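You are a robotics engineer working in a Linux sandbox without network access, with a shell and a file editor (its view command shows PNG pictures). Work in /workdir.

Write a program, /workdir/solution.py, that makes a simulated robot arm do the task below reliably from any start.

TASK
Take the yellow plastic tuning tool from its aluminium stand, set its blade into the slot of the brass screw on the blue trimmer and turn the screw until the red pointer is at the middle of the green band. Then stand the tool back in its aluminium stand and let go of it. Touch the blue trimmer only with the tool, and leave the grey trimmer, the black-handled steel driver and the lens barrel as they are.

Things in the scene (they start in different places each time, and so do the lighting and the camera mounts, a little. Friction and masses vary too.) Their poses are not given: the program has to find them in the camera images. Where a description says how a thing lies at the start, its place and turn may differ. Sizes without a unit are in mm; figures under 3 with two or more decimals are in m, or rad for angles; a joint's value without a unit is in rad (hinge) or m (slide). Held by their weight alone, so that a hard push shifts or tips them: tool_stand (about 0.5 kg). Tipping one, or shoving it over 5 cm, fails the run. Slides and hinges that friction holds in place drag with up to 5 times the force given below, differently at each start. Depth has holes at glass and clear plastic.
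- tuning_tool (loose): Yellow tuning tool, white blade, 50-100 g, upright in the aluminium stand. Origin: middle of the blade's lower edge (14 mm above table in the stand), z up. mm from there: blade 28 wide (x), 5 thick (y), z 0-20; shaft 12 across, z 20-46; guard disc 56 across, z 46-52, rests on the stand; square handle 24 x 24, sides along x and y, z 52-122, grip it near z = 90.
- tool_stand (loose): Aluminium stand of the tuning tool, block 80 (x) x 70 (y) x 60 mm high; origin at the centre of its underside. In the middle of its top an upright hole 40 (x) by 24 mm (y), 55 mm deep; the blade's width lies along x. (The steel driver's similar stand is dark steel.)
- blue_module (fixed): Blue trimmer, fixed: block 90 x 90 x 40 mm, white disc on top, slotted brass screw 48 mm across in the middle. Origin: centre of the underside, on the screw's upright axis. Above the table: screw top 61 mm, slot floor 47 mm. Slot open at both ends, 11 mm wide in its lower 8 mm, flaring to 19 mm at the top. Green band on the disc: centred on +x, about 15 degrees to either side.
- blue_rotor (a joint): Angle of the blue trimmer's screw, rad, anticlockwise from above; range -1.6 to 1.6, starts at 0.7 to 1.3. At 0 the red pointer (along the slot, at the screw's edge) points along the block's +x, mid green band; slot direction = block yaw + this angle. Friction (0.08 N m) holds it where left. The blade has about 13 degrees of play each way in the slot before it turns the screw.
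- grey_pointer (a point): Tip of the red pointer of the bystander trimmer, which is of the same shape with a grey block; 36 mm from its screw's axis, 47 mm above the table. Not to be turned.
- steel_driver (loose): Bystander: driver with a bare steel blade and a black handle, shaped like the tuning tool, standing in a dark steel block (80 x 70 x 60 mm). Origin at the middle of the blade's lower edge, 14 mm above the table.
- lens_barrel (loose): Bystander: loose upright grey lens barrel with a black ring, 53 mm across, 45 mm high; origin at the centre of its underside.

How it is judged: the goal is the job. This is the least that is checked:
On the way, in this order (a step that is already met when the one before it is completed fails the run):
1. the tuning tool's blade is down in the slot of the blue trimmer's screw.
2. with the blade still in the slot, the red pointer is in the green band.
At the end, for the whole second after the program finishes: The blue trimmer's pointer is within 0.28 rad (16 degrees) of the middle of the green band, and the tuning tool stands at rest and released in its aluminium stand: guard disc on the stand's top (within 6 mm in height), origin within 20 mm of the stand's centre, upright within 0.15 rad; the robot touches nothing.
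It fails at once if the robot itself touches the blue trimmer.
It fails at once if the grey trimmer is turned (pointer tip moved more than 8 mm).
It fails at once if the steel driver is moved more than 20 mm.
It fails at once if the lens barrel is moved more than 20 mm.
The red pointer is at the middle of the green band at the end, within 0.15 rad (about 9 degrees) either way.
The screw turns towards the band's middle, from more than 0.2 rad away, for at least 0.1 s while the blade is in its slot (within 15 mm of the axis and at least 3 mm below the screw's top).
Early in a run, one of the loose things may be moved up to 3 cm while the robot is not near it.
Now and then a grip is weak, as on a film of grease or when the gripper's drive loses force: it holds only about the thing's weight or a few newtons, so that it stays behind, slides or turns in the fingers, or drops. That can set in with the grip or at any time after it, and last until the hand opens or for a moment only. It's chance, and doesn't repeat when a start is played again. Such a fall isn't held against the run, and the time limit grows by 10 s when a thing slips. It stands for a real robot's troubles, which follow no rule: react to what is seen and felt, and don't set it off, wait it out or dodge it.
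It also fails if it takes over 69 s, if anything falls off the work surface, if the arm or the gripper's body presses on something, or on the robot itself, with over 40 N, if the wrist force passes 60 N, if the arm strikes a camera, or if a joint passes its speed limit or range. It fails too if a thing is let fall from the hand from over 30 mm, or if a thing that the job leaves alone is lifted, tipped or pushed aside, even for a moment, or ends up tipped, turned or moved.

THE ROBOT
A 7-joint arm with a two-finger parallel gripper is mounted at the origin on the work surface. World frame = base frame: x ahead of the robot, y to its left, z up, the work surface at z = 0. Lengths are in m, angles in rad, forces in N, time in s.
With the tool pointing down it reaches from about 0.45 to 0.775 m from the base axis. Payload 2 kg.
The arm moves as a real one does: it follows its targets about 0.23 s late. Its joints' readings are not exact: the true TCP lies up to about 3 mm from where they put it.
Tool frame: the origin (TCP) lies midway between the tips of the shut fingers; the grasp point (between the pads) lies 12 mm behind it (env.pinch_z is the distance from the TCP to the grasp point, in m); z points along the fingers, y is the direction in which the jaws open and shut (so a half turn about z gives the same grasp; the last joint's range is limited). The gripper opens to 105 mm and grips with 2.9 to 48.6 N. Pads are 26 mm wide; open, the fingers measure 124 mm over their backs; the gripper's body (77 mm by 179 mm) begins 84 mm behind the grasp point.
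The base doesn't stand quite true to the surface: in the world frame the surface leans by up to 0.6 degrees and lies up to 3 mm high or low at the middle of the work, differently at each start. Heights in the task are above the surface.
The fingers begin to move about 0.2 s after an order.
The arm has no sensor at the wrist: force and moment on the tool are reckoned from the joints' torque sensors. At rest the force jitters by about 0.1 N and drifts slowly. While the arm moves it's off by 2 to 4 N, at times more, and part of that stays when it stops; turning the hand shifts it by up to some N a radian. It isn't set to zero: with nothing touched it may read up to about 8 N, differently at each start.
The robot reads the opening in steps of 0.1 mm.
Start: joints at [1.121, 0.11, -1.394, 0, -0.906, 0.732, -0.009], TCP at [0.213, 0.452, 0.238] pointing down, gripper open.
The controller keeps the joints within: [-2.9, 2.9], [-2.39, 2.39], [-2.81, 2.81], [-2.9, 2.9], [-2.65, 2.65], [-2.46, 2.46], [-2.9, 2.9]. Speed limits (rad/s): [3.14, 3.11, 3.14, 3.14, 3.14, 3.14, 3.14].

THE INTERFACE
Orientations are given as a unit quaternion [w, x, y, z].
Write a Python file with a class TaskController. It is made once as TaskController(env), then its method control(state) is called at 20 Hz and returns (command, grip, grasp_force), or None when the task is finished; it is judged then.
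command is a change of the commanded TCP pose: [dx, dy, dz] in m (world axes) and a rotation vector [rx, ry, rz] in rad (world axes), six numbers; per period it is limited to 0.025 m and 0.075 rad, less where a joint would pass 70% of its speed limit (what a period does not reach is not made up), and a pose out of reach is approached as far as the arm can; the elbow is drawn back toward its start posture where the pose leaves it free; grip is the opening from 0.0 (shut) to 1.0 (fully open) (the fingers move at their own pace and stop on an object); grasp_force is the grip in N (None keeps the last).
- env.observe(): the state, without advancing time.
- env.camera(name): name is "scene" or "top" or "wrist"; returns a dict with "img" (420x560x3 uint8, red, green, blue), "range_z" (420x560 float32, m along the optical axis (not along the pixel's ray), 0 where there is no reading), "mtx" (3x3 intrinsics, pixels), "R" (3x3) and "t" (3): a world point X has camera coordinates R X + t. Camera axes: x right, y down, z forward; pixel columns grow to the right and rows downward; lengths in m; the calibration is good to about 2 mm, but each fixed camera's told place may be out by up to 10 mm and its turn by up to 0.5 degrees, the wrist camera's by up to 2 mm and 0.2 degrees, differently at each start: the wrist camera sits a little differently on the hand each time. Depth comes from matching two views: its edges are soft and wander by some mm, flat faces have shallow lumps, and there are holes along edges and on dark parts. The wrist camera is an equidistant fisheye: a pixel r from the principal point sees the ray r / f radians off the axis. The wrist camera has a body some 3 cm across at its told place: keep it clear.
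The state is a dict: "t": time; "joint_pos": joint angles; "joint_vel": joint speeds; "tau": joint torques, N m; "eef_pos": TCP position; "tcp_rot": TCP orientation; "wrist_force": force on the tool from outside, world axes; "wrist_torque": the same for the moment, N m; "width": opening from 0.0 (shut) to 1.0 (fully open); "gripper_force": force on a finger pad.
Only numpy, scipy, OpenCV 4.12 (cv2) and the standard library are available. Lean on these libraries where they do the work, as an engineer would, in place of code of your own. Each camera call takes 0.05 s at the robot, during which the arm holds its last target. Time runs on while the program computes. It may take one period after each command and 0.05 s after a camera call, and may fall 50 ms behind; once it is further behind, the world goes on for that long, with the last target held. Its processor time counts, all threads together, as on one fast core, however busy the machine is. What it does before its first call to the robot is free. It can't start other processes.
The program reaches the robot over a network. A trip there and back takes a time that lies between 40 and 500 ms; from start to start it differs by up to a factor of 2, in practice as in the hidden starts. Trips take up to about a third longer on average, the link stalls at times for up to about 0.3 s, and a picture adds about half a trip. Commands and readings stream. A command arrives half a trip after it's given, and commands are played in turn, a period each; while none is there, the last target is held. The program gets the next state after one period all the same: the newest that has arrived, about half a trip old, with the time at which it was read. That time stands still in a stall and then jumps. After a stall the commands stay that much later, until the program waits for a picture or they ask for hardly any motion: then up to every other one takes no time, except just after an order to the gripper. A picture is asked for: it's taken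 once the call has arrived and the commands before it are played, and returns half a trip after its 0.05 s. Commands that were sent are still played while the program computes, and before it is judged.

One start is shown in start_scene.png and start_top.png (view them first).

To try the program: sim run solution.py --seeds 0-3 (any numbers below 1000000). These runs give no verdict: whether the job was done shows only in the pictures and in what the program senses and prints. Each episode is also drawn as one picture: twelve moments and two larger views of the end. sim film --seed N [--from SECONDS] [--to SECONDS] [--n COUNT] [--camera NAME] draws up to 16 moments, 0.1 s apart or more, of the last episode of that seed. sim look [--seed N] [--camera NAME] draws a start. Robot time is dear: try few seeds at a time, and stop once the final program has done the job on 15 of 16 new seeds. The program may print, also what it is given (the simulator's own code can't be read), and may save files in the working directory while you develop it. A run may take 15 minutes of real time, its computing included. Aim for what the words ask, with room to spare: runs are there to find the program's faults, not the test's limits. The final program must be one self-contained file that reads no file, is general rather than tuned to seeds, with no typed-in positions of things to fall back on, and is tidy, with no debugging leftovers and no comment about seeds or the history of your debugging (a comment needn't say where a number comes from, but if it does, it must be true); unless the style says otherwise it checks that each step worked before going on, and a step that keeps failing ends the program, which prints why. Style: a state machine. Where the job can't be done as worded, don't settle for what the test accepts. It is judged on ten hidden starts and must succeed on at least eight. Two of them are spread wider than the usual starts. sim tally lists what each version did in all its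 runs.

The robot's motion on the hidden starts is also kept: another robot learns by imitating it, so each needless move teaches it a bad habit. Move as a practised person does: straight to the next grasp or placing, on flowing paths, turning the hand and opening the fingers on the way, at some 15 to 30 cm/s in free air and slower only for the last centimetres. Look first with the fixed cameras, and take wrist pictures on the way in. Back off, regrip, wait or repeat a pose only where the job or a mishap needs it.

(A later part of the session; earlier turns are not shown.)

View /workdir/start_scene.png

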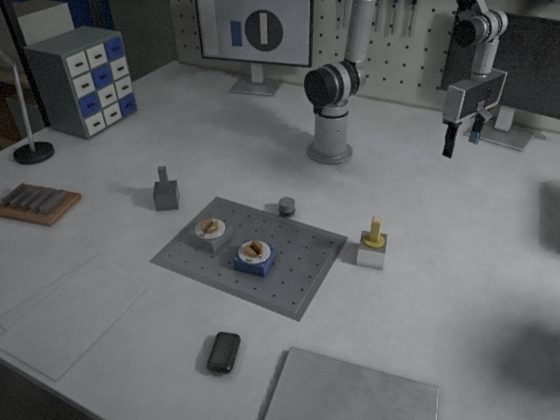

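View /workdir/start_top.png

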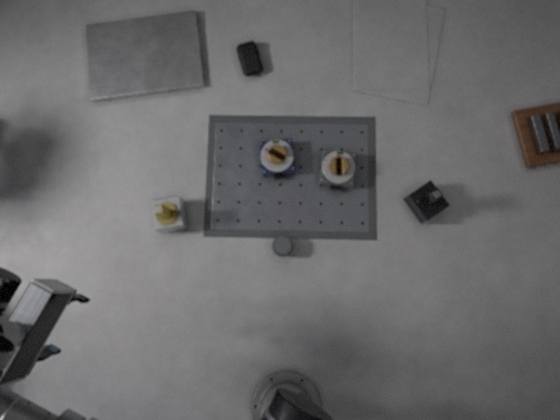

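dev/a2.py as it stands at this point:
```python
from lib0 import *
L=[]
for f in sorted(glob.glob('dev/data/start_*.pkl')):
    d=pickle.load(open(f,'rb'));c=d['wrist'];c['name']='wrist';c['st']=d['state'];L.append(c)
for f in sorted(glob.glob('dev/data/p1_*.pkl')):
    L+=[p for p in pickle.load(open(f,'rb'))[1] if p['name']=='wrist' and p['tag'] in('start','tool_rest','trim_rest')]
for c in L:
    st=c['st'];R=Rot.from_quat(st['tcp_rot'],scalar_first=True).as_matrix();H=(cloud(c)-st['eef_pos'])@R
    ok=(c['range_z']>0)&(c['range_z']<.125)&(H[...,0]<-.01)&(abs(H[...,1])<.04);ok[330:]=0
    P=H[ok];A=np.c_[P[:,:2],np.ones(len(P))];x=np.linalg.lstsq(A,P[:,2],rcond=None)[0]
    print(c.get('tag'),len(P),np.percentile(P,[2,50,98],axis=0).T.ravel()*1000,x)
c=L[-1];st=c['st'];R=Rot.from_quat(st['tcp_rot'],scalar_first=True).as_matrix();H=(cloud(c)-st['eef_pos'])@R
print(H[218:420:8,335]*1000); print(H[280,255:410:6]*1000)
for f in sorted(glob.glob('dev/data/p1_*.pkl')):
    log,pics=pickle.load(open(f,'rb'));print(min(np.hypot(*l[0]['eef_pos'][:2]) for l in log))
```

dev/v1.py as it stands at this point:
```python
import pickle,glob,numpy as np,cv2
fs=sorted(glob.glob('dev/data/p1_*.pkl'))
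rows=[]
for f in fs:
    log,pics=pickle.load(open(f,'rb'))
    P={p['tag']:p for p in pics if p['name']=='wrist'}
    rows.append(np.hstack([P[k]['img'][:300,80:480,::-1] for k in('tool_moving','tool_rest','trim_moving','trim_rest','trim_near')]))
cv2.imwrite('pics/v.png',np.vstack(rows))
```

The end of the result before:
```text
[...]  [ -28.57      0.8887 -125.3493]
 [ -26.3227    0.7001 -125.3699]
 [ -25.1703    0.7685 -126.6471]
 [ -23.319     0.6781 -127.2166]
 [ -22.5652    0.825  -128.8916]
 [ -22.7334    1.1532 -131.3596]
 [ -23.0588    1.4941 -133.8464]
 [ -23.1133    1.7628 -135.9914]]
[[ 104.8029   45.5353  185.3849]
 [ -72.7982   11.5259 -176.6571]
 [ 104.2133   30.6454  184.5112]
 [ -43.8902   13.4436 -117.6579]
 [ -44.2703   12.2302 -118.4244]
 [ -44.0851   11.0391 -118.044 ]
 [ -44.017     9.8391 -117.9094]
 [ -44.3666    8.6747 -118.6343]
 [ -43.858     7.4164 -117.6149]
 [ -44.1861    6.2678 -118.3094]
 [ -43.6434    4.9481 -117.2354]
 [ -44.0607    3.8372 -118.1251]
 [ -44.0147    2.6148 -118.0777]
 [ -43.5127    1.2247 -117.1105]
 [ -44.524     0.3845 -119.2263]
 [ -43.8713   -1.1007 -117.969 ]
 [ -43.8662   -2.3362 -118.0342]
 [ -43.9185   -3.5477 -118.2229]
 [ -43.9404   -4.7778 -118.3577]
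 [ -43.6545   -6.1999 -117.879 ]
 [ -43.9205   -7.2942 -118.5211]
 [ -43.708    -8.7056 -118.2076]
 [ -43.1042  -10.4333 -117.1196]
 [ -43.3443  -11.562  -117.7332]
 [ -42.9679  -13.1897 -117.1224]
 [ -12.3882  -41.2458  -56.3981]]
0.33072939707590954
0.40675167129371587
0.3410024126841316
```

```bash
cd /workdir; cat > solution.py <<'E'
"""Tune the blue trimmer with the yellow tool, then stand the tool back in its stand."""
from dataclasses import dataclass
from functools import cached_property

import cv2
import numpy as np
from scipy.spatial.transform import Rotation

cv2.setNumThreads(1)

PERIOD = 0.05
FULL_OPENING = 0.105
UP = np.array([0.0, 0.0, 1.0])

# The tool, measured from the blade's lower edge.
GUARD_BOTTOM, GUARD_TOP, GUARD_RADIUS = 0.046, 0.052, 0.028
HANDLE_TOP, HANDLE_WIDTH, CAP_WIDTH = 0.122, 0.024, 0.017
GRIP_HEIGHT = 0.086
# The stand and the trimmer, measured from the table.
STAND_TOP, STAND_SIZE = 0.060, (0.080, 0.070)
SEATED_TIP = STAND_TOP - GUARD_BOTTOM
DISC_TOP, DISC_RADIUS = 0.043, 0.043
SLOT_FLOOR, SCREW_TOP = 0.047, 0.061
BLADE_PLAY = 0.22
# Middle of the front edge of the bracket that the wrist camera sees, in the hand's frame.
BRACKET_EDGE = np.array([-0.0540, 0.0009, -0.1150])

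CRUISE, CREEP, ACCELERATION = 0.27, 0.035, 0.6
LOOK_SPEED = 0.12
TURN_RADIUS = 0.22
GRIP_FORCE = 40.0
APPROACH_OPENING = 0.060
CONTACT_FORCE = 7.0


def wrap(angle, period=2 * np.pi):
    return (angle + period / 2) % period - period / 2


def heading(yaw):
    return np.array([np.cos(yaw), np.sin(yaw), 0.0])


def bearing(vector):
    return float(np.arctan2(vector[1], vector[0]))


def flat(vector):
    return np.linalg.norm(np.asarray(vector)[..., :2], axis=-1)


def at_height(point, z):
    return np.array([point[0], point[1], z])


@dataclass
class Pose:
    p: np.ndarray
    R: Rotation

    def __mul__(self, other):
        return Pose(self.p + self.R.apply(other.p), self.R * other.R)

    def inv(self):
        return Pose(-self.R.inv().apply(self.p), self.R.inv())

    def shifted(self, offset):
        return Pose(self.p + offset, self.R)

    @property
    def yaw(self):
        return bearing(self.R.apply([1.0, 0.0, 0.0]))


def upright(point, yaw):
    return Pose(np.array(point, float), Rotation.from_rotvec(yaw * UP))


# ---------------------------------------------------------------- pictures

class View:
    """One picture, with its points and colour measures."""
    _rays = {}

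    def __init__(self, name, shot, shift=np.zeros(3)):
        self.name, self.shot = name, shot
        self.K, self.R = shot["mtx"], shot["R"]
        self.origin = -self.R.T @ shot["t"] + shift
        self.depth = shot["range_z"]
        self.valid = self.depth > 0

    @cached_property
    def points(self):
        if self.name not in self._rays:
            rows, cols = np.indices(self.depth.shape, np.float32)
            x, y = (cols - self.K[0, 2]) / self.K[0, 0], (rows - self.K[1, 2]) / self.K[1, 1]
            angle = np.hypot(x, y) + 1e-9
            stretch = np.tan(angle) / angle if self.name == "wrist" else 1.0
            self._rays[self.name] = np.dstack([x * stretch, y * stretch, np.ones_like(x)]).astype(np.float32)
        return cv2.transform(self._rays[self.name] * self.depth[..., None], np.c_[self.R.T, self.origin])

    def sample(self, layer, points):
        """Values of an image layer where a two-dimensional array of world points is seen."""
        x, y, z = np.moveaxis((points - self.origin) @ self.R.T, -1, 0)
        off_axis = np.hypot(x, y) + 1e-9
        scale = np.arctan2(off_axis, z) / off_axis if self.name == "wrist" else 1 / z
        cols, rows = x * scale * self.K[0, 0] + self.K[0, 2], y * scale * self.K[1, 1] + self.K[1, 2]
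        return cv2.remap(layer, cols.astype(np.float32), rows.astype(np.float32), cv2.INTER_LINEAR)

    def around(self, centre, radius):
        return self.valid & (np.hypot(self.points[..., 0] - np.float32(centre[0]),
                                      self.points[..., 1] - np.float32(centre[1])) < radius)

    @cached_property
    def chroma(self):
        """Shares of red, green and blue, balanced so that the (mostly grey) scene is neutral."""
        image = self.shot["img"].astype(np.float32)
        sparse = image[::6, ::6].reshape(-1, 3) + 1
        tint = np.median(sparse / sparse.mean(1, keepdims=True), axis=0)
        r, g, b = (layer / gain for layer, gain in zip(cv2.split(image), tint))
        total = r + g + b + 30
        return r / total, g / total, b / total

    @cached_property
    def grey(self):
        return cv2.cvtColor(self.shot["img"], cv2.COLOR_RGB2GRAY).astype(np.float32)

    @cached_property
    def yellow(self):
        r, g, b = self.chroma
        return np.minimum(r, g) - b

    @cached_property
    def blue(self):
        r, _, b = self.chroma
        return b - r

    @cached_property
    def red(self):
        r, g, b = self.chroma
        return np.minimum(r - g, r - 2 * g + b)

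    @cached_property
    def green(self):
        r, g, b = self.chroma
        return g - np.maximum(r, b)


def blobs(mask, least, bridge=3):
    """The connected parts of a mask with at least so many pixels, largest first."""
    joined = cv2.morphologyEx(mask.astype(np.uint8), cv2.MORPH_CLOSE, np.ones((bridge, bridge), np.uint8))
    _, labels, stats, _ = cv2.connectedComponentsWithStats(joined)
    areas = stats[1:, cv2.CC_STAT_AREA]
    parts = [mask & (labels == i + 1) for i in np.argsort(-areas)[:6] if areas[i] >= least]
    return [part for part in parts if part.sum() >= least / 2]


def polar(centre, radii, angles):
    rays = np.stack([np.cos(angles), np.sin(angles), np.zeros_like(angles)], -1)
    return centre + rays[:, None] * np.asarray(radii)[:, None]


def circle(radius, count=120):
    normals = polar(0.0, [1.0], np.linspace(-np.pi, np.pi, count, endpoint=False))[:, 0]
    return radius * normals, normals


def square(width):
    normals = np.repeat([heading(k * np.pi / 2) for k in range(4)], 9, axis=0)
    along = np.tile(np.linspace(-0.35, 0.35, 9), 4)[:, None] * np.cross(UP, normals)
    return width * (normals / 2 + along), normals


def fit_outline(view, layer, outline, pose, contrast, reach, hidden=None):
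    """Slide and turn a flat outline onto the edge where the layer rises outward.

    Returns the pose and the share of the outline that lies on such an edge.
    """
    points, normals = outline
    support = 0.0
    for span in (reach, 0.002, 0.0012):
        steps = np.arange(-span - 0.001, span + 0.00101, 0.0002)
        probes = points[:, None] + steps[:, None] * normals[:, None]
        probes = probes @ pose.R.as_matrix().T + pose.p
        profile = view.sample(layer, probes)
        rise = cv2.blur(profile[:, 10:] - profile[:, :-10], (5, 1))
        found = rise.max(1) > contrast
        if hidden is not None:
            found &= view.sample(hidden, probes).max(1) == 0
        if found.sum() < 8:
            return pose, 0.0
        gap = steps[5:-5][rise.argmax(1)][found]
        lever = np.cross(points, normals)[:, 2] / np.linalg.norm(points[0])
        rows = np.c_[normals[:, :2], lever][found]
        weight = np.ones(len(gap))
        for _ in range(6):
            move = np.linalg.solve((rows.T * weight) @ rows + 1e-3 * np.eye(3), (rows.T * weight) @ gap)
            miss = rows @ move - gap
            weight = 1 / (1 + (miss / 0.0006) ** 2)
        pose = pose * upright([move[0], move[1], 0.0], move[2] / np.linalg.norm(points[0]))
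        support = np.sum(np.abs(miss) < 0.001) / len(points)
    return pose, support


def rectangle(points):
    """Centre, long and short side, and direction of the long side, of points seen from above."""
    centre, size, angle = cv2.minAreaRect(np.ascontiguousarray(points[:, :2], np.float32) * 1000)
    yaw = np.radians(angle) + (np.pi / 2 if size[1] > size[0] else 0.0)
    return np.array(centre) / 1000, max(size) / 1000, min(size) / 1000, wrap(yaw, np.pi)


class Survey:
    """What a fixed camera shows of the work area, good to a centimetre or two."""

    def __init__(self, view):
        self.view = view
        x, y, z = cv2.split(view.points)
        reach = np.hypot(x, y)
        self.area = view.valid & (x > 0.2) & (reach > 0.3) & (reach < 0.9)
        ground = view.points[::4, ::4][self.area[::4, ::4]]
        plane = np.array([0.0, 0.0, np.median(ground[:, 2])])
        rows = np.c_[ground[:, :2], np.ones(len(ground))]
        for band in (0.02, 0.01, 0.006):
            close = np.abs(rows @ plane - ground[:, 2]) < band
            plane = np.linalg.lstsq(rows[close], ground[close, 2], rcond=None)[0]
        self.height = (z - plane[0] * x - plane[1] * y - plane[2]).astype(np.float32)
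        self.area &= self.height < 0.17

    def tool(self):
        """Pose on the table under the upright tool; its yaw is only a first guess."""
        view = self.view
        for part in blobs(self.area & (view.yellow > 0.08) & (self.height > 0.045), 30):
            if np.percentile(self.height[part], 90) > 0.09:
                centre = np.median(view.points[part], axis=0)
                block = view.points[view.around(centre, 0.062) & (self.height > 0.04) & (self.height < 0.075)]
                return upright(at_height(centre, 0.0), wrap(rectangle(block)[3], np.pi / 2) if len(block) else 0.0)
        return None

    def trimmer(self):
        """Pose on the table under the brass screw that has blue around it, turned along its slot."""
        view = self.view
        brass = self.area & (view.blue < -0.08) & (self.height > 0.03) & (self.height < 0.08)
        screws = [view.points[part].mean(0) for part in blobs(brass, 30, bridge=9)]
        blocks = [view.blue[view.around(screw, 0.065) & (self.height > 0.015)] for screw in screws]
        scores = [np.percentile(block, 92) for block in blocks]
        if not screws or max(scores) < 0.04:
            return None
        centre = screws[int(np.argmax(scores))]
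        angles = np.linspace(0, np.pi, 36, endpoint=False)
        shade = view.sample(view.grey, polar(centre, np.linspace(-0.02, 0.02, 17), angles)).mean(1)
        return upright(at_height(centre, 0.0), angles[shade.argmin()])


def bracket_edge(view, hand):
    """Where the wrist picture puts the middle of the bracket's front edge, in the hand's frame."""
    points = hand.R.inv().apply(view.points[view.valid & (view.depth < 0.075)] - hand.p)
    points = points[(points[:, 0] < -0.04) & (np.abs(points[:, 1]) < 0.02)]
    if len(points) < 1000:
        return BRACKET_EDGE
    front = np.percentile(points[:, 0], 3)
    return np.array([front, np.percentile(points[:, 1], [5, 95]).mean(),
                     np.median(points[points[:, 0] < front + 0.004, 2])])


def find_stand(view, near):
    """Pose of the stand's underside, from the outline of its top."""
    z = view.points[..., 2]
    nearby = view.around(near, 0.11)
    level = nearby & (np.abs(z - near[2] - STAND_TOP) < 0.014)
    for part in blobs(level, 800):
        top = np.percentile(z[part], 30)
        face = blobs(part & (z > top - 0.005), 800)
        if face:
            centre, length, width, yaw = rectangle(view.points[face[0]])
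            if abs(length - STAND_SIZE[0]) < 0.008 and abs(width - STAND_SIZE[1]) < 0.008:
                return upright(at_height(centre, top - STAND_TOP), yaw)
    return None


def find_standing_tool(view, stand):
    """Pose of the tool in the stand, from the pale cap on its handle."""
    z = view.points[..., 2]
    crown = view.around(stand.p, 0.04) & (np.abs(z - stand.p[2] - SEATED_TIP - HANDLE_TOP) < 0.007)
    if crown.sum() < 200:
        return None
    guess = np.median(view.points[crown], axis=0)
    outline = square(CAP_WIDTH)
    fits = [fit_outline(view, view.yellow, outline, upright(guess, stand.yaw + turn), 0.03, 0.004)
            for turn in (0.0, -0.45, 0.45)]
    cap, support = max(fits, key=lambda fit: fit[1])
    if support < 0.6:
        return None
    return upright(cap.p - HANDLE_TOP * UP, stand.yaw + wrap(cap.yaw - stand.yaw, np.pi / 2))


@dataclass
class Trimmer:
    base: np.ndarray
    band: float
    pointer: float

    @property
    def error(self):
        return wrap(self.pointer - self.band)


def mark_direction(view, layer, centre, radii, contrast):
    """Direction from the screw's axis to a coloured mark."""
    angles = np.radians(np.arange(360.0))
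    strength = view.sample(layer, polar(centre, radii, angles)).mean(1)
    if strength.max() < contrast:
        return None
    offset = wrap(angles - angles[strength.argmax()])
    weight = np.clip(strength / strength.max() - 0.3, 0, 0.3) * (np.abs(offset) < 0.65)
    return wrap(angles[strength.argmax()] + np.average(offset, weights=weight))


def find_trimmer(view, near, known=False):
    """The blue trimmer, from the rim of its white disc; if known, it is at near and may be half hidden."""
    z = view.points[..., 2]
    centre = near + DISC_TOP * UP
    if not known:
        block = view.around(near, 0.1) & (z > near[2] + 0.025) & (z < near[2] + 0.075)
        blocks = [part for part in blobs(block, 2000) if np.mean(view.blue[part] > 0.08) > 0.05]
        screws = blobs(blocks[0] & (view.blue < -0.1), 200, bridge=21) if blocks else []
        if not screws:
            return None
        centre = at_height(rectangle(view.points[screws[0]])[0], 0.0)
        ring = view.around(centre, 0.039) & ~view.around(centre, 0.029) & blocks[0]
        if ring.sum() < 200:
            return None
        centre[2] = np.median(z[ring])
    hidden = (view.valid & (z > centre[2] + 0.03)).astype(np.float32)
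    disc, support = fit_outline(view, view.blue, circle(DISC_RADIUS), upright(centre, 0.0), 0.04, 0.005, hidden)
    if support < (0.15 if known else 0.45):
        return None
    base = disc.p - DISC_TOP * UP
    band = mark_direction(view, view.green, disc.p, np.linspace(0.0375, 0.0395, 3), 0.04)
    pointer = mark_direction(view, view.red, base + SLOT_FLOOR * UP, np.linspace(0.028, 0.033, 6), 0.04)
    return None if band is None or pointer is None else Trimmer(base, band, pointer)


def find_held_guard(view, hand):
    """Centre of the guard disc's underside in the hand's frame, from the arc that shows beside the bracket."""
    seen = view.valid & (view.yellow > 0.08) & (view.depth > 0.15) & (view.depth < 0.27)
    parts = blobs(seen, 120)
    if not parts:
        return None
    points = hand.R.inv().apply(view.points[parts[0]] - hand.p)
    guess = np.array([np.percentile(points[:, 0], 2) + GUARD_RADIUS, 0.0,
                      np.percentile(points[:, 2], 35) + GUARD_TOP - GUARD_BOTTOM])
    hidden = (view.valid & (view.depth < 0.15)).astype(np.float32)
    rim, support = fit_outline(view, -view.yellow, circle(GUARD_RADIUS), hand * upright(guess, 0.0), 0.04, 0.004, hidden)
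    return (hand.inv() * rim).p if support > 0.1 else None


# ---------------------------------------------------------------- paths

def plan_path(start, velocity, goals, end_speed=0.0, creep=0.0, rounding=0.04):
    """Poses, one per period, that leave start at the given velocity and pass the goals on rounded corners.

    The last `creep` metres are taken slowly. A turn counts as TURN_RADIUS metres per radian.
    """
    corners = [np.r_[goal.p, TURN_RADIUS * (goal.R * start.R.inv()).as_rotvec()] for goal in [start, *goals]]
    lead = np.r_[velocity[:3], TURN_RADIUS * velocity[3:]]
    speed = np.linalg.norm(lead)
    if speed > 0.03:
        room = np.linalg.norm(corners[1] - corners[0])
        corners.insert(1, corners[0] + lead * min(0.12, 0.3 * room / speed))
    curve = [corners[0][None]]
    u = np.linspace(0, 1, 15)[:, None]
    for before, corner, after in zip(corners, corners[1:], corners[2:] + [None]):
        last = curve[-1][-1]
        if after is None:
            curve.append(np.linspace(last, corner, 120))
            break
        back, ahead = np.linalg.norm(last - corner) + 1e-9, np.linalg.norm(after - corner) + 1e-9
        spare = ahead - creep if after is corners[-1] else ahead / 2
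        entry = corner + (last - corner) * min(1.0, rounding / back)
        leave = corner + (after - corner) * np.clip(spare, 0.0, rounding) / ahead
        curve += [np.linspace(last, entry, 60), (1 - u) ** 2 * entry + 2 * u * (1 - u) * corner + u ** 2 * leave]
    curve = np.vstack(curve)
    along = np.r_[0, np.cumsum(np.linalg.norm(np.diff(curve, axis=0), axis=1))]
    if along[-1] < 1e-4:
        return [goals[-1]]
    marks = np.linspace(0, along[-1], max(8, int(along[-1] / 0.002)))
    step = marks[1]
    curve = np.column_stack([np.interp(marks, along, column) for column in curve.T])
    bend = np.r_[0, np.linalg.norm(np.diff(curve, 2, axis=0), axis=1), 0] / step ** 2
    limit = np.minimum(CRUISE, np.sqrt(1.5 * ACCELERATION / (bend + 1e-6)))
    limit[marks > along[-1] - creep] = CREEP
    limit[0], limit[-1] = speed, end_speed
    gain = 2 * ACCELERATION * marks
    squared = np.minimum(np.minimum.accumulate(limit ** 2 - gain) + gain,
                         np.minimum.accumulate((limit ** 2 + gain)[::-1])[::-1] - gain)
    pace = np.sqrt(np.maximum(squared, 0.0))
    times = np.r_[0, np.cumsum(2 * step / (pace[1:] + pace[:-1]))]
    ticks = np.linspace(0, times[-1], int(np.ceil(times[-1] / PERIOD)) + 1)[1:]
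    samples = np.column_stack([np.interp(ticks, times, column) for column in curve.T])
    turns = Rotation.from_rotvec(samples[:, 3:] / TURN_RADIUS) * start.R
    return [Pose(sample[:3], turn) for sample, turn in zip(samples, turns)]


# ---------------------------------------------------------------- the job

class Failure(Exception):
    """A step keeps failing."""


class TaskController:
    """A state machine: each state is a generator that yields commands and returns the next state."""

    def __init__(self, env):
        self.env = env
        flip = Rotation.from_rotvec([0.0, np.pi, 0.0])
        self.true_grip = Pose(np.array([0.0, 0.0, GRIP_HEIGHT - env.pinch_z]), flip)
        self.grip = self.true_grip
        self.opening, self.force = FULL_OPENING, GRIP_FORCE
        self.target, self.velocity = None, np.zeros(6)
        self.mount, self.mount_error = None, np.zeros(3)
        self.stand = self.tool = self.trimmer = self.rough_trimmer = None
        self.tuned = False
        self.tries = {}
        self.action = self.survey()

    def control(self, state):
        self.sensed = state
        self.hand = Pose(np.array(state["eef_pos"]), Rotation.from_quat(state["tcp_rot"], scalar_first=True))
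        if self.target is None:
            self.target = self.hand
        while self.action is not None:
            try:
                return next(self.action), self.opening / FULL_OPENING, self.force
            except StopIteration as finished:
                self.action = finished.value and finished.value()
            except Failure as failure:
                print(f"Giving up: {failure}.")
                self.action = None
        return None

    # ------------------------------------------------------------ helpers

    def retry(self, problem, most=3):
        self.tries[problem] = self.tries.get(problem, 0) + 1
        if self.tries[problem] > most:
            raise Failure(problem)
        print(f"{self.sensed['t']:.1f} s: {problem}")

    def step_to(self, pose):
        command = np.r_[pose.p - self.target.p, (pose.R * self.target.R.inv()).as_rotvec()]
        self.target, self.velocity = pose, command / PERIOD
        return command

    def move(self, goals, until=None, **style):
        """Follow a path; returns False if `until` came true on the way."""
        for pose in plan_path(self.target, self.velocity, goals, **style):
            if until and until():
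                return False
            yield self.step_to(pose)
        return True

    def wait(self, until, longest):
        for _ in range(round(longest / PERIOD)):
            if until():
                return True
            yield self.step_to(self.target)
        return until()

    def arrived(self):
        return (np.linalg.norm(self.hand.p - self.target.p) < 0.002
                and (self.hand.R * self.target.R.inv()).magnitude() < 0.015)

    def width(self):
        return self.sensed["width"] * FULL_OPENING

    def holding(self):
        return abs(self.width() - HANDLE_WIDTH) < 0.003 and self.sensed["gripper_force"] > 0.5 * self.force

    def wrist_view(self):
        """A wrist picture, corrected for the camera's mounting error, and the hand's pose when it was taken."""
        shot = self.env.camera("wrist")
        camera = Pose(-shot["R"].T @ shot["t"], Rotation.from_matrix(shot["R"].T))
        if self.mount is None:
            self.mount = self.hand.inv() * camera
            self.mount_error = np.clip(BRACKET_EDGE - bracket_edge(View("wrist", shot), self.hand), -0.003, 0.003)
        hand = camera * self.mount.inv()
        return View("wrist", shot, hand.R.apply(self.mount_error)), hand

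    def look_pose(self, origin, spot, yaw, final_yaw):
        """Tool pose, on the way from origin to spot, from which the spot is clear of the bracket in the picture."""
        best = None
        for share in np.linspace(0.3, 1.0, 8):
            facing = yaw + share * (final_yaw - yaw)
            for side in np.linspace(-0.06, 0.06, 7):
                point = spot - 0.055 * heading(facing) + side * heading(facing + np.pi / 2)
                cost = (np.hypot(flat(point - origin), TURN_RADIUS * (facing - yaw))
                        + 1.15 * np.hypot(flat(spot - point), TURN_RADIUS * (final_yaw - facing)))
                if best is None or cost < best[0]:
                    best = cost, upright(point, facing)
        return best[1]

    def lower(self, tool, creep):
        """Bring the held tool over its place and down into it; returns how far above that place it stopped."""
        goal = tool * self.grip
        recent = []

        def blocked():
            recent.append(self.sensed["wrist_force"][2])
            return recent[-1] - np.median(recent[-12:]) > CONTACT_FORCE

        above = at_height(goal.p, max(self.target.p[2] - 0.005, goal.p[2] + creep + 0.01))
        if (yield from self.move([Pose(above, goal.R), goal], until=blocked, creep=creep)):
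            yield from self.wait(lambda: blocked() or self.arrived(), 0.6)
            if not blocked():
                return 0.0
        yield self.step_to(Pose(at_height(self.target.p, self.hand.p[2] + 0.001), self.target.R))
        return self.target.p[2] - goal.p[2]

    def measure_grip(self, view, hand):
        """Update the hand's pose on the tool from a wrist picture; returns whether the tool is as it was gripped."""
        guard = find_held_guard(view, hand)
        if guard is None:
            return False
        tip = guard + GUARD_BOTTOM * UP
        self.grip = Pose(tip * [1, 0, 1], self.true_grip.R).inv()
        return abs(tip[0]) < 0.005 and abs(tip[2] - self.true_grip.p[2]) < 0.008

    # ------------------------------------------------------------ states

    def survey(self):
        self.wrist_view()
        tool = trimmer = None
        for camera in ("top", "scene") * 2:
            survey = Survey(View(camera, self.env.camera(camera)))
            tool, trimmer = tool or survey.tool(), trimmer or survey.trimmer()
            if tool and trimmer:
                self.stand, self.rough_trimmer = tool, trimmer
                return self.approach_tool
            yield self.step_to(self.target)
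        raise Failure("the fixed cameras do not show the tool and the blue trimmer")

    def approach_tool(self):
        now = self.target * self.true_grip.inv()
        spot = self.stand.p + (SEATED_TIP + 0.095) * UP
        look = self.look_pose(now.p, spot, self.stand.yaw, self.stand.yaw) * self.true_grip
        goals = [look]
        middle = (self.target.p + look.p) / 2
        if flat(middle) < 0.43:
            turn = self.target.R * Rotation.from_rotvec((self.target.R.inv() * look.R).as_rotvec() / 2)
            goals.insert(0, Pose(at_height(middle * 0.47 / flat(middle), middle[2]), turn))
        self.opening = APPROACH_OPENING
        yield from self.move(goals, end_speed=LOOK_SPEED, rounding=0.3)
        view, _ = self.wrist_view()
        stand = find_stand(view, self.stand.p)
        tool = stand and find_standing_tool(view, stand)
        if not tool:
            self.retry("the wrist camera does not show the tool in its stand")
            return self.approach_tool
        facing = bearing(tool.p) + wrap(tool.yaw - bearing(tool.p), np.pi)
        self.stand = upright(stand.p, facing + wrap(stand.yaw - facing, np.pi))
        self.tool = upright(tool.p, facing)
        return self.grasp_tool

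    def grasp_tool(self):
        self.grip = self.true_grip
        goal = self.tool * self.grip
        yield from self.move([goal.shifted(0.075 * UP), goal], rounding=0.025, creep=0.005)
        self.opening = 0.0
        if not (yield from self.wait(self.holding, 1.5)):
            self.retry("the fingers did not close on the handle")
            return self.release_tool
        return self.carry_to_trimmer

    def carry_to_trimmer(self):
        now = self.target * self.grip.inv()
        rough = self.rough_trimmer
        slot = bearing(rough.p) + 1.0 + wrap(rough.yaw - bearing(rough.p) - 1.0, np.pi)
        look = self.look_pose(now.p, at_height(rough.p, self.stand.p[2] + 0.1), now.yaw, slot)
        lifted = Pose(at_height(now.p, self.stand.p[2] + 0.105), now.R)
        if not (yield from self.move([lifted * self.grip, look * self.grip], until=lambda: not self.holding(),
                                     end_speed=LOOK_SPEED, rounding=0.035)):
            raise Failure("slip")
        view, hand = self.wrist_view()
        if not self.measure_grip(view, hand):
            raise Failure("slip seen")
        self.trimmer = find_trimmer(view, at_height(rough.p, self.stand.p[2]))
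        if not self.trimmer:
            raise Failure("no trimmer")
        return self.insert_blade

    def insert_blade(self):
        seat = upright(self.trimmer.base + (SLOT_FLOOR + 0.0025) * UP, self.trimmer.pointer)
        short = yield from self.lower(seat, creep=0.02)
        if short > 0.004:
            raise Failure("blocked")
        return self.turn_screw

    def swing(self, angle, end_speed=0.0):
        """Turn the hand about the screw's axis."""
        axis = upright(self.trimmer.base, 0.0)
        goal = axis * upright(np.zeros(3), angle) * axis.inv() * self.target
        return (yield from self.move([goal], until=lambda: not self.holding(), end_speed=end_speed))

    def turn_screw(self):
        sense = -np.sign(self.trimmer.error)
        yield from self.swing(-self.trimmer.error + sense * (BLADE_PLAY - 0.2), end_speed=0.08)
        while True:
            view, hand = self.wrist_view()
            seen = find_trimmer(view, self.trimmer.base, known=True)
            if not seen or not self.holding():
                raise Failure("no pointer")
            ahead = wrap(self.target.yaw - hand.yaw)
            rest = -seen.error - ahead
            if abs(seen.error) < 0.05 and abs(ahead) < 0.03:
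                self.tuned = True
                return self.carry_to_stand
            self.retry("turn", 5)
            yield from self.swing(rest)
            yield from self.wait(self.arrived, 0.6)

    def carry_to_stand(self):
        now = self.target * self.grip.inv()
        height = self.stand.p[2] + 0.1
        look = self.look_pose(now.p, at_height(self.stand.p, height), now.yaw, self.stand.yaw)
        lifted = upright(at_height(now.p, height), now.yaw + 0.1)
        if not (yield from self.move([lifted * self.grip, look * self.grip], until=lambda: not self.holding(),
                                     end_speed=LOOK_SPEED, rounding=0.03)):
            raise Failure("slip")
        view, hand = self.wrist_view()
        if not self.measure_grip(view, hand):
            raise Failure("slip seen")
        stand = find_stand(view, self.stand.p)
        if not stand:
            raise Failure("no stand")
        self.stand = upright(stand.p, self.stand.yaw + wrap(stand.yaw - self.stand.yaw, np.pi))
        short = yield from self.lower(self.stand.shifted((SEATED_TIP + 0.001) * UP), creep=0.012)
        if short > 0.005:
            raise Failure("blocked")
        return self.release_tool

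    def release_tool(self):
        self.opening = APPROACH_OPENING
        yield from self.wait(lambda: self.width() > HANDLE_WIDTH + 0.006, 1.0)
        clear = self.target.shifted(0.085 * UP)
        yield from self.move([clear, clear.shifted(0.01 * UP - 0.05 * heading(self.stand.yaw))], rounding=0.035)
        yield from self.wait(self.arrived, 0.3)
        view, _ = self.wrist_view()
        stand = find_stand(view, self.stand.p)
        tool = stand and find_standing_tool(view, stand)
        if not tool:
            raise Failure("the tool is not in its stand")
        print("Done.")
        return None
E
cat > dev/off.py <<'E'
import sys;sys.path.insert(0,'/workdir')
import pickle,glob,time
from solution import *
np.set_printoptions(precision=4,suppress=True,linewidth=200)
for f in sorted(glob.glob('dev/data/start_*.pkl')):
    d=pickle.load(open(f,'rb'));st=d['state'];hand=Pose(st['eef_pos'],Rotation.from_quat(st['tcp_rot'],scalar_first=True))
    print(bracket_edge(View('wrist',d['wrist']),hand))
    for n in('top','scene'):
        t=time.time();s=Survey(View(n,d[n]));a=s.tool();b=s.trimmer();print(n,a and (a.p,a.yaw),b and (b.p,b.yaw),time.time()-t)
for f in sorted(glob.glob('dev/data/p1_*.pkl')):
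    log,pics=pickle.load(open(f,'rb'));s=Survey(View('top',pics[0]));a=s.tool();b=s.trimmer();print(a.p,a.yaw,b.p,b.yaw)
    for c in pics[3:]:
        v=View('wrist',c);t=time.time()
        if 'tool' in c['tag']:
            s=find_stand(v,a.p);o=s and find_standing_tool(v,s);print(c['tag'],s and (s.p,s.yaw),o and(o.p,o.yaw),time.time()-t)
        else:
            if 'near' in c['tag'] and o:r=find_trimmer(v,o.base,True)
            else:r=o=find_trimmer(v,b.p)
            print(c['tag'],r,time.time()-t)
            if r and 'rest' in c['tag']:
                z=v.points[...,2]
                print([ (np.percentile(z[v.around(r.base,b_)&~v.around(r.base,a_)],q)-r.base[2]).round(4) for a_,b_,q in((0,.003,50),(.014,.02,75),(.03,.04,50),(.075,.1,30))])
                rr=np.arange(.03,.047,.0005);print(v.sample(v.blue,polar(r.base+DISC_TOP*UP,rr,r.band+np.pi/4+np.pi/2*np.arange(4))).mean(0).round(2))
                print(v.sample(v.green,polar(r.base+DISC_TOP*UP,rr,np.array([r.band+.1]))).mean(0).round(2))
                print(v.sample(v.red,polar(r.base+SLOT_FLOOR*UP,rr-.008,np.array([r.pointer]))).mean(0).round(2))
E
python3 dev/off.py
```

```text
[-0.0532  0.0005 -0.1146]
top (array([ 0.4921, -0.2912,  0.    ]), 0.015515479763152705) (array([0.6556, 0.0749, 0.    ]), 0.6981317007977318) 0.05596780776977539
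scene (array([ 0.4914, -0.2877,  0.    ]), -0.051901547536227) (array([0.6442, 0.0829, 0.    ]), 0.6981317007977318) 0.04398488998413086
[-0.054   0.0021 -0.1153]
top (array([ 0.4987, -0.3962,  0.    ]), -0.09246495304755165) (array([ 0.6423, -0.0676,  0.    ]), 1.48352986419518) 0.030924320220947266
scene (array([ 0.5249, -0.4111,  0.    ]), -0.2067350701523445) (array([ 0.6562, -0.0783,  0.    ]), 1.5707963267948963) 0.02886509895324707
[-0.0549  0.0007 -0.1159]
top (array([0.4925, 0.2285, 0.    ]), 0.036841966621885325) (array([ 0.6002, -0.1764,  0.    ]), 1.3962634015954636) 0.03196263313293457
scene (array([0.5132, 0.2479, 0.    ]), 0.04536099034656082) (array([ 0.6051, -0.1685,  0.    ]), 1.3962634015954636) 0.03010249137878418
[-0.0539  0.0001 -0.1161]
top (array([0.5315, 0.4031, 0.    ]), 0.3655650654582882) (array([0.5621, 0.1037, 0.    ]), 0.6108652381980153) 0.03026103973388672
scene (array([0.5328, 0.4215, 0.    ]), 0.26486824819178856) (array([0.5517, 0.1089, 0.    ]), 0.6108652381980153) 0.029936790466308594
[ 0.4987 -0.3962  0.    ] -0.09246495304755165 [ 0.6423 -0.0676  0.    ] 1.48352986419518
tool_moving (array([ 0.5121, -0.4188, -0.0016]), -0.11830134404684589) (array([ 0.5124, -0.421 ,  0.013 ]), -0.05369492165478973) 0.022687911987304688
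tool_rest (array([ 0.5122, -0.4188, -0.0016]), -0.11291430179383344) (array([ 0.5124, -0.421 ,  0.0128]), -0.08609668108528147) 0.021368980407714844
tool_near (array([ 0.5122, -0.4193, -0.0015]), -0.10888001221652745) (array([ 0.5126, -0.4212,  0.0131]), -0.06387633863908472) 0.022052526473999023
trim_moving Trimmer(base=array([ 0.6466, -0.0814, -0.001 ]), band=np.float64(0.22048290309591856), pointer=np.float64(1.5410624091691645)) 0.023827075958251953
trim_rest Trimmer(base=array([ 0.6466, -0.0815, -0.0011]), band=np.float64(0.21848741054071175), pointer=np.float64(1.5315909588162073)) 0.02323770523071289
[np.float64(0.0464), np.float64(0.0602), np.float64(0.0432), np.float64(-0.0002)]
[-0.06 -0.05 -0.05 -0.04 -0.04 -0.03 -0.03 -0.03 -0.03 -0.02 -0.02 -0.03 -0.03 -0.03 -0.03 -0.03 -0.03 -0.02 -0.02 -0.02 -0.02 -0.01 -0.01 -0.01 -0.    0.01  0.02  0.05  0.08  0.1   0.11  0.12  0.12
  0.12]
[-0.01 -0.01 -0.   -0.    0.01  0.01  0.02  0.04  0.07  0.1   0.11  0.12  0.13  0.13  0.14  0.14  0.14  0.13  0.13  0.12  0.1   0.08  0.06  0.04  0.02  0.02  0.01  0.01  0.01  0.01  0.    0.   -0.
 -0.  ]
[0.09 0.09 0.1  0.1  0.12 0.13 0.14 0.14 0.14 0.15 0.15 0.15 0.15 0.15 0.16 0.16 0.16 0.15 0.15 0.16 0.16 0.16 0.16 0.15 0.14 0.13 0.11 0.09 0.06 0.03 0.02 0.01 0.01 0.  ]
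trim_near Trimmer(base=array([ 0.6483, -0.0815, -0.0011]), band=np.float64(0.21864103513326727), pointer=np.float64(1.553328504226637)) 0.010519027709960938
trim_near0 Trimmer(base=array([ 0.6492, -0.0802, -0.0011]), band=np.float64(0.22481722258976822), pointer=np.float64(1.5285462942020942)) 0.010034322738647461
[0.5315 0.4031 0.    ] 0.3655650654582882 [0.5621 0.1037 0.    ] 0.6108652381980153
tool_moving (array([0.5301, 0.4168, 0.0062]), 0.29614121624037115) (array([0.5315, 0.4145, 0.0205]), 0.21672261521274705) 0.020303964614868164
tool_rest (array([0.5304, 0.4163, 0.0062]), 0.2830621991003965) (array([0.5316, 0.4145, 0.0204]), 0.23362329864001868) 0.019736528396606445
tool_near (array([0.5304, 0.4165, 0.0061]), 0.29455790039329166) (array([0.5318, 0.4143, 0.0202]), 0.23052954815452265) 0.018946170806884766
trim_moving Trimmer(base=array([0.5541, 0.1028, 0.006 ]), band=np.float64(-0.4733022463996708), pointer=np.float64(0.6084806111319789)) 0.01916980743408203
trim_rest Trimmer(base=array([0.554 , 0.1028, 0.006 ]), band=np.float64(-0.4769759644513556), pointer=np.float64(0.5984408770055749)) 0.02059173583984375
[np.float64(0.2905), np.float64(0.2967), np.float64(0.3037), np.float64(-0.0001)]
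[-0.03 -0.03 -0.02 -0.02 -0.02 -0.02 -0.02 -0.02 -0.02 -0.02 -0.02 -0.03 -0.03 -0.03 -0.03 -0.04 -0.03 -0.03 -0.03 -0.02 -0.02 -0.01 -0.    0.01  0.02  0.04  0.09  0.15  0.19  0.21  0.21  0.21  0.21
  0.21]
[-0.    0.    0.01  0.01  0.02  0.03  0.04  0.06  0.1   0.13  0.16  0.18  0.19  0.2   0.19  0.18  0.17  0.17  0.16  0.16  0.13  0.1   0.07  0.04  0.03  0.02  0.02  0.01  0.01  0.   -0.   -0.   -0.01
 -0.01]
[ 0.15  0.16  0.16  0.16  0.17  0.19  0.2   0.21  0.22  0.23  0.23  0.23  0.23  0.23  0.23  0.23  0.23  0.23  0.23  0.24  0.24  0.24  0.23  0.23  0.21  0.2   0.17  0.12  0.06  0.03  0.02  0.01  0.
 -0.  ]
trim_near Trimmer(base=array([0.5553, 0.1031, 0.006 ]), band=np.float64(-0.4780193699283526), pointer=np.float64(0.6078893501784868)) 0.010823726654052734
trim_near0 Trimmer(base=array([0.5553, 0.1035, 0.006 ]), band=np.float64(-0.4717943888116096), pointer=np.float64(0.5936729492274901)) 0.009022951126098633
[ 0.4921 -0.2912  0.    ] 0.015515479763152705 [0.6556 0.0749 0.    ] 0.6981317007977318
tool_moving (array([ 0.4873, -0.3034, -0.0052]), -0.03572124601734217) (array([ 0.4891, -0.3048,  0.0095]), -0.0887747098420588) 0.017354965209960938
tool_rest (array([ 0.4871, -0.303 , -0.0052]), -0.045397176047872634) (array([ 0.4889, -0.3045,  0.0094]), -0.09372059145365597) 0.01583409309387207
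tool_near (array([ 0.4881, -0.3037, -0.0052]), -0.05196386550573528) (array([ 0.4891, -0.3047,  0.0097]), -0.09360365340363942) 0.015991926193237305
trim_moving Trimmer(base=array([ 0.6458,  0.0721, -0.0011]), band=np.float64(-0.05588436884772463), pointer=np.float64(0.7154695540372749)) 0.017629384994506836
trim_rest Trimmer(base=array([ 0.6457,  0.0719, -0.001 ]), band=np.float64(-0.058206771162634396), pointer=np.float64(0.7130997595691149)) 0.018957138061523438
[np.float64(0.0461), np.float64(0.0606), np.float64(0.2893), np.float64(-0.0005)]
[-0.09 -0.08 -0.07 -0.07 -0.07 -0.07 -0.06 -0.06 -0.05 -0.05 -0.05 -0.05 -0.06 -0.06 -0.04 -0.02 -0.02 -0.02 -0.02 -0.02 -0.01 -0.01  0.    0.    0.01  0.02  0.04  0.09  0.17  0.21  0.22  0.2   0.19
  0.19]
[-0.01 -0.    0.    0.01  0.01  0.02  0.03  0.04  0.06  0.09  0.13  0.16  0.17  0.18  0.18  0.18  0.19  0.19  0.18  0.17  0.17  0.15  0.11  0.07  0.04  0.03  0.02  0.02  0.01  0.01  0.    0.   -0.
 -0.  ]
[0.15 0.16 0.16 0.17 0.18 0.2  0.21 0.22 0.24 0.25 0.25 0.25 0.25 0.25 0.25 0.25 0.24 0.24 0.25 0.25 0.25 0.25 0.24 0.23 0.22 0.22 0.19 0.13 0.08 0.05 0.03 0.02 0.01 0.01]
trim_near Trimmer(base=array([ 0.6467,  0.0724, -0.001 ]), band=np.float64(-0.07969885966511825), pointer=np.float64(0.7088192585832704)) 0.008711814880371094
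trim_near0 Trimmer(base=array([ 0.6458,  0.0729, -0.001 ]), band=np.float64(-0.05049639125695293), pointer=np.float64(0.7129368030282439)) 0.009270906448364258
```

```bash
cd /workdir; python3 - <<'E'
s=open('solution.py').read()
s=s.replace('''        return self.valid & (np.hypot(self.points[..., 0] - np.float32(centre[0]),
                                      self.points[..., 1] - np.float32(centre[1])) < radius)
''','''        """Mask of the points near an upright line, leaving out the hand's own."""
        x, y = (self.points[..., i] - np.float32(centre[i]) for i in range(2))
        return (self.depth > 0.13) & (x * x + y * y < radius ** 2)
''').replace("DISC_TOP, DISC_RADIUS = 0.043, 0.043","DISC_TOP, DISC_RADIUS = 0.043, 0.0435")
open('solution.py','w').write(s)
E
cat > dev/hook.py <<'E'

# ---- dev hooks
import pickle as _pk, time as _tm, traceback as _tb
_Base = TaskController
class _Env:
    def __init__(s, env, o): s.e=env; s.o=o; s.pinch_z=env.pinch_z
    def observe(s): return s.e.observe()
    def camera(s, n):
        c=s.e.camera(n); d=dict(c); d['name']=n; d['i']=len(s.o.log); d['st']=s.e.observe(); d['state']=s.o.action.__name__; d['target']=(s.o.target.p, s.o.target.R.as_quat()); s.o.pics.append(d); return c
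class TaskController(_Base):
    def __init__(s, env):
        s.log=[]; s.pics=[]; s.last=None; s.marks=[]
        super().__init__(_Env(env, s))
    def inject(s, st, out): return out
    def control(s, st):
        try: out=super().control(st)
        except Exception: print(_tb.format_exc()); out=None
        n=s.action.__name__ if s.action else None
        if n!=s.last: s.marks.append('%.1f %s'%(st['t'],n)); s.last=n
        if out is None:
            key='%d'%(_tm.time()*1000%1e9); print(key,' | '.join(s.marks))
            _pk.dump((s.log,s.pics,s.mount_error),open('/workdir/dev/data/r_%s.pkl'%key,'wb')); return None
        out=s.inject(st,out)
        s.log.append((st,s.target.p,s.target.R.as_quat(),out[1],out[2],n))
        return out
    def measure_grip(s, view, hand):
        r=super().measure_grip(view,hand); g=find_held_guard(view,hand); print('guard',None if g is None else (g*1000).round(1),r); return r
_ft=find_trimmer
def find_trimmer(*a,**k):
    r=_ft(*a,**k); print('trim',r and (r.base.round(4),round(r.band,3),round(r.pointer,3),round(r.error,3))); return r
_fs=find_stand
def find_stand(*a,**k):
    r=_fs(*a,**k); print('stand',r and (r.p.round(4),round(r.yaw,3))); return r
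_fo=find_standing_tool
def find_standing_tool(*a,**k):
    r=_fo(*a,**k); print('tool',r and (r.p.round(4),round(r.yaw,3))); return r
E
cat > dev/go.sh <<'E'
#!/bin/bash
cd /workdir; cat solution.py dev/hook.py $2 > dev/run.py; sim run dev/run.py --seeds $1
E
chmod +x dev/go.sh; dev/go.sh 0-2
```

```text
seed 0: ran (16.5 s, 0.05 s of it while the program computed)
  peaks (forces smoothed over 0.04 s; joint_speed as a share of its limit): {'wrist_N': 9.36, 'joint_speed': 0.39}
  printed:
    stand (array([0.5306, 0.4178, 0.0051]), 0.296)
    tool (array([0.5313, 0.4165, 0.0193]), 0.159)
    guard [ 0.3 -0.  29.8] True
    trim (array([0.5558, 0.1053, 0.0053]), np.float64(-0.484), np.float64(0.613), np.float64(1.097))
    trim (array([0.5556, 0.104 , 0.0053]), np.float64(-0.469), np.float64(-0.078), np.float64(0.391))
    8.4 s: turn
    trim (array([0.5561, 0.1041, 0.0053]), np.float64(-0.478), np.float64(-0.47), np.float64(0.008))
    guard [ 0.1  0.5 29.7] True
    stand (array([0.5295, 0.4167, 0.0043]), 0.307)
    stand (array([0.5302, 0.4166, 0.0051]), 0.283)
    tool (array([0.5299, 0.4179, 0.0194]), 0.315)
    Done.
    215123509 0.0 approach_tool | 1.8 grasp_tool | 3.5 carry_to_trimmer | 5.4 insert_blade | 7.2 turn_screw | 9.6 carry_to_stand | 13.3 release_tool | 15.0 None
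seed 1: ran (17.67 s)
  peaks (forces smoothed over 0.04 s; joint_speed as a share of its limit): {'wrist_N': 10.86, 'joint_speed': 0.38}
  printed:
    stand (array([ 0.5117, -0.4208, -0.0018]), -0.126)
    tool (array([ 0.5125, -0.4227,  0.0128]), -0.059)
    guard [ 4.   1.5 29.7] True
    trim (array([ 0.646 , -0.0839, -0.0018]), np.float64(0.238), np.float64(1.531), np.float64(1.292))
    trim (array([ 0.6475, -0.0832, -0.0018]), np.float64(0.237), np.float64(0.621), np.float64(0.384))
    11.4 s: turn
    trim (array([ 0.6477, -0.0829, -0.0018]), np.float64(0.241), np.float64(0.129), np.float64(-0.112))
    12.7 s: turn
    trim (array([ 0.6476, -0.0829, -0.0018]), np.float64(0.236), np.float64(0.129), np.float64(-0.107))
    13.9 s: turn
    trim (array([ 0.6475, -0.083 , -0.0018]), np.float64(0.236), np.float64(0.129), np.float64(-0.107))
    14.6 s: turn
    trim (array([ 0.6474, -0.0831, -0.0018]), np.float64(0.236), np.float64(0.129), np.float64(-0.107))
    15.4 s: turn
    trim (array([ 0.6474, -0.0832, -0.0018]), np.float64(0.236), np.float64(0.169), np.float64(-0.066))
    Giving up: turn.
    215124810 0.0 approach_tool | 4.0 grasp_tool | 5.9 carry_to_trimmer | 8.4 insert_blade | 10.0 turn_screw | 16.2 None
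seed 2: ran (19.47 s)
  peaks (forces smoothed over 0.04 s; joint_speed as a share of its limit): {'wrist_N': 9.52, 'joint_speed': 0.36}
  printed:
    stand (array([ 0.4894, -0.3037, -0.0045]), -0.053)
    tool None
    3.7 s: the wrist camera does not show the tool in its stand
    stand (array([ 0.4888, -0.3034, -0.0047]), -0.046)
    tool (array([ 0.4902, -0.3047,  0.01  ]), -0.092)
    guard [ 2.5  0.  29.7] True
    trim (array([ 0.6447,  0.0735, -0.0012]), np.float64(-0.044), np.float64(0.706), np.float64(0.75))
    trim (array([ 0.6457,  0.0727, -0.0012]), np.float64(-0.054), np.float64(0.353), np.float64(0.407))
    11.1 s: turn
    trim (array([ 0.6462,  0.0731, -0.0012]), np.float64(-0.05), np.float64(-0.053), np.float64(-0.003))
    guard [ 1.7 -0.  29.6] True
    stand (array([ 0.4886, -0.3044, -0.0052]), -0.047)
    stand (array([ 0.4871, -0.3031, -0.0051]), -0.04)
    tool (array([ 0.4892, -0.304 ,  0.0097]), -0.049)
    Done.
    215128366 0.0 approach_tool | 3.9 grasp_tool | 6.0 carry_to_trimmer | 8.3 insert_blade | 10.1 turn_screw | 12.3 carry_to_stand | 16.3 release_tool | 18.0 None
seed 0 drawn, picture: /workdir/pics/film_10_0.png
seed 1 drawn, picture: /workdir/pics/film_10_1.png
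seed 2 drawn, picture: /workdir/pics/film_10_2.png
3 run
```

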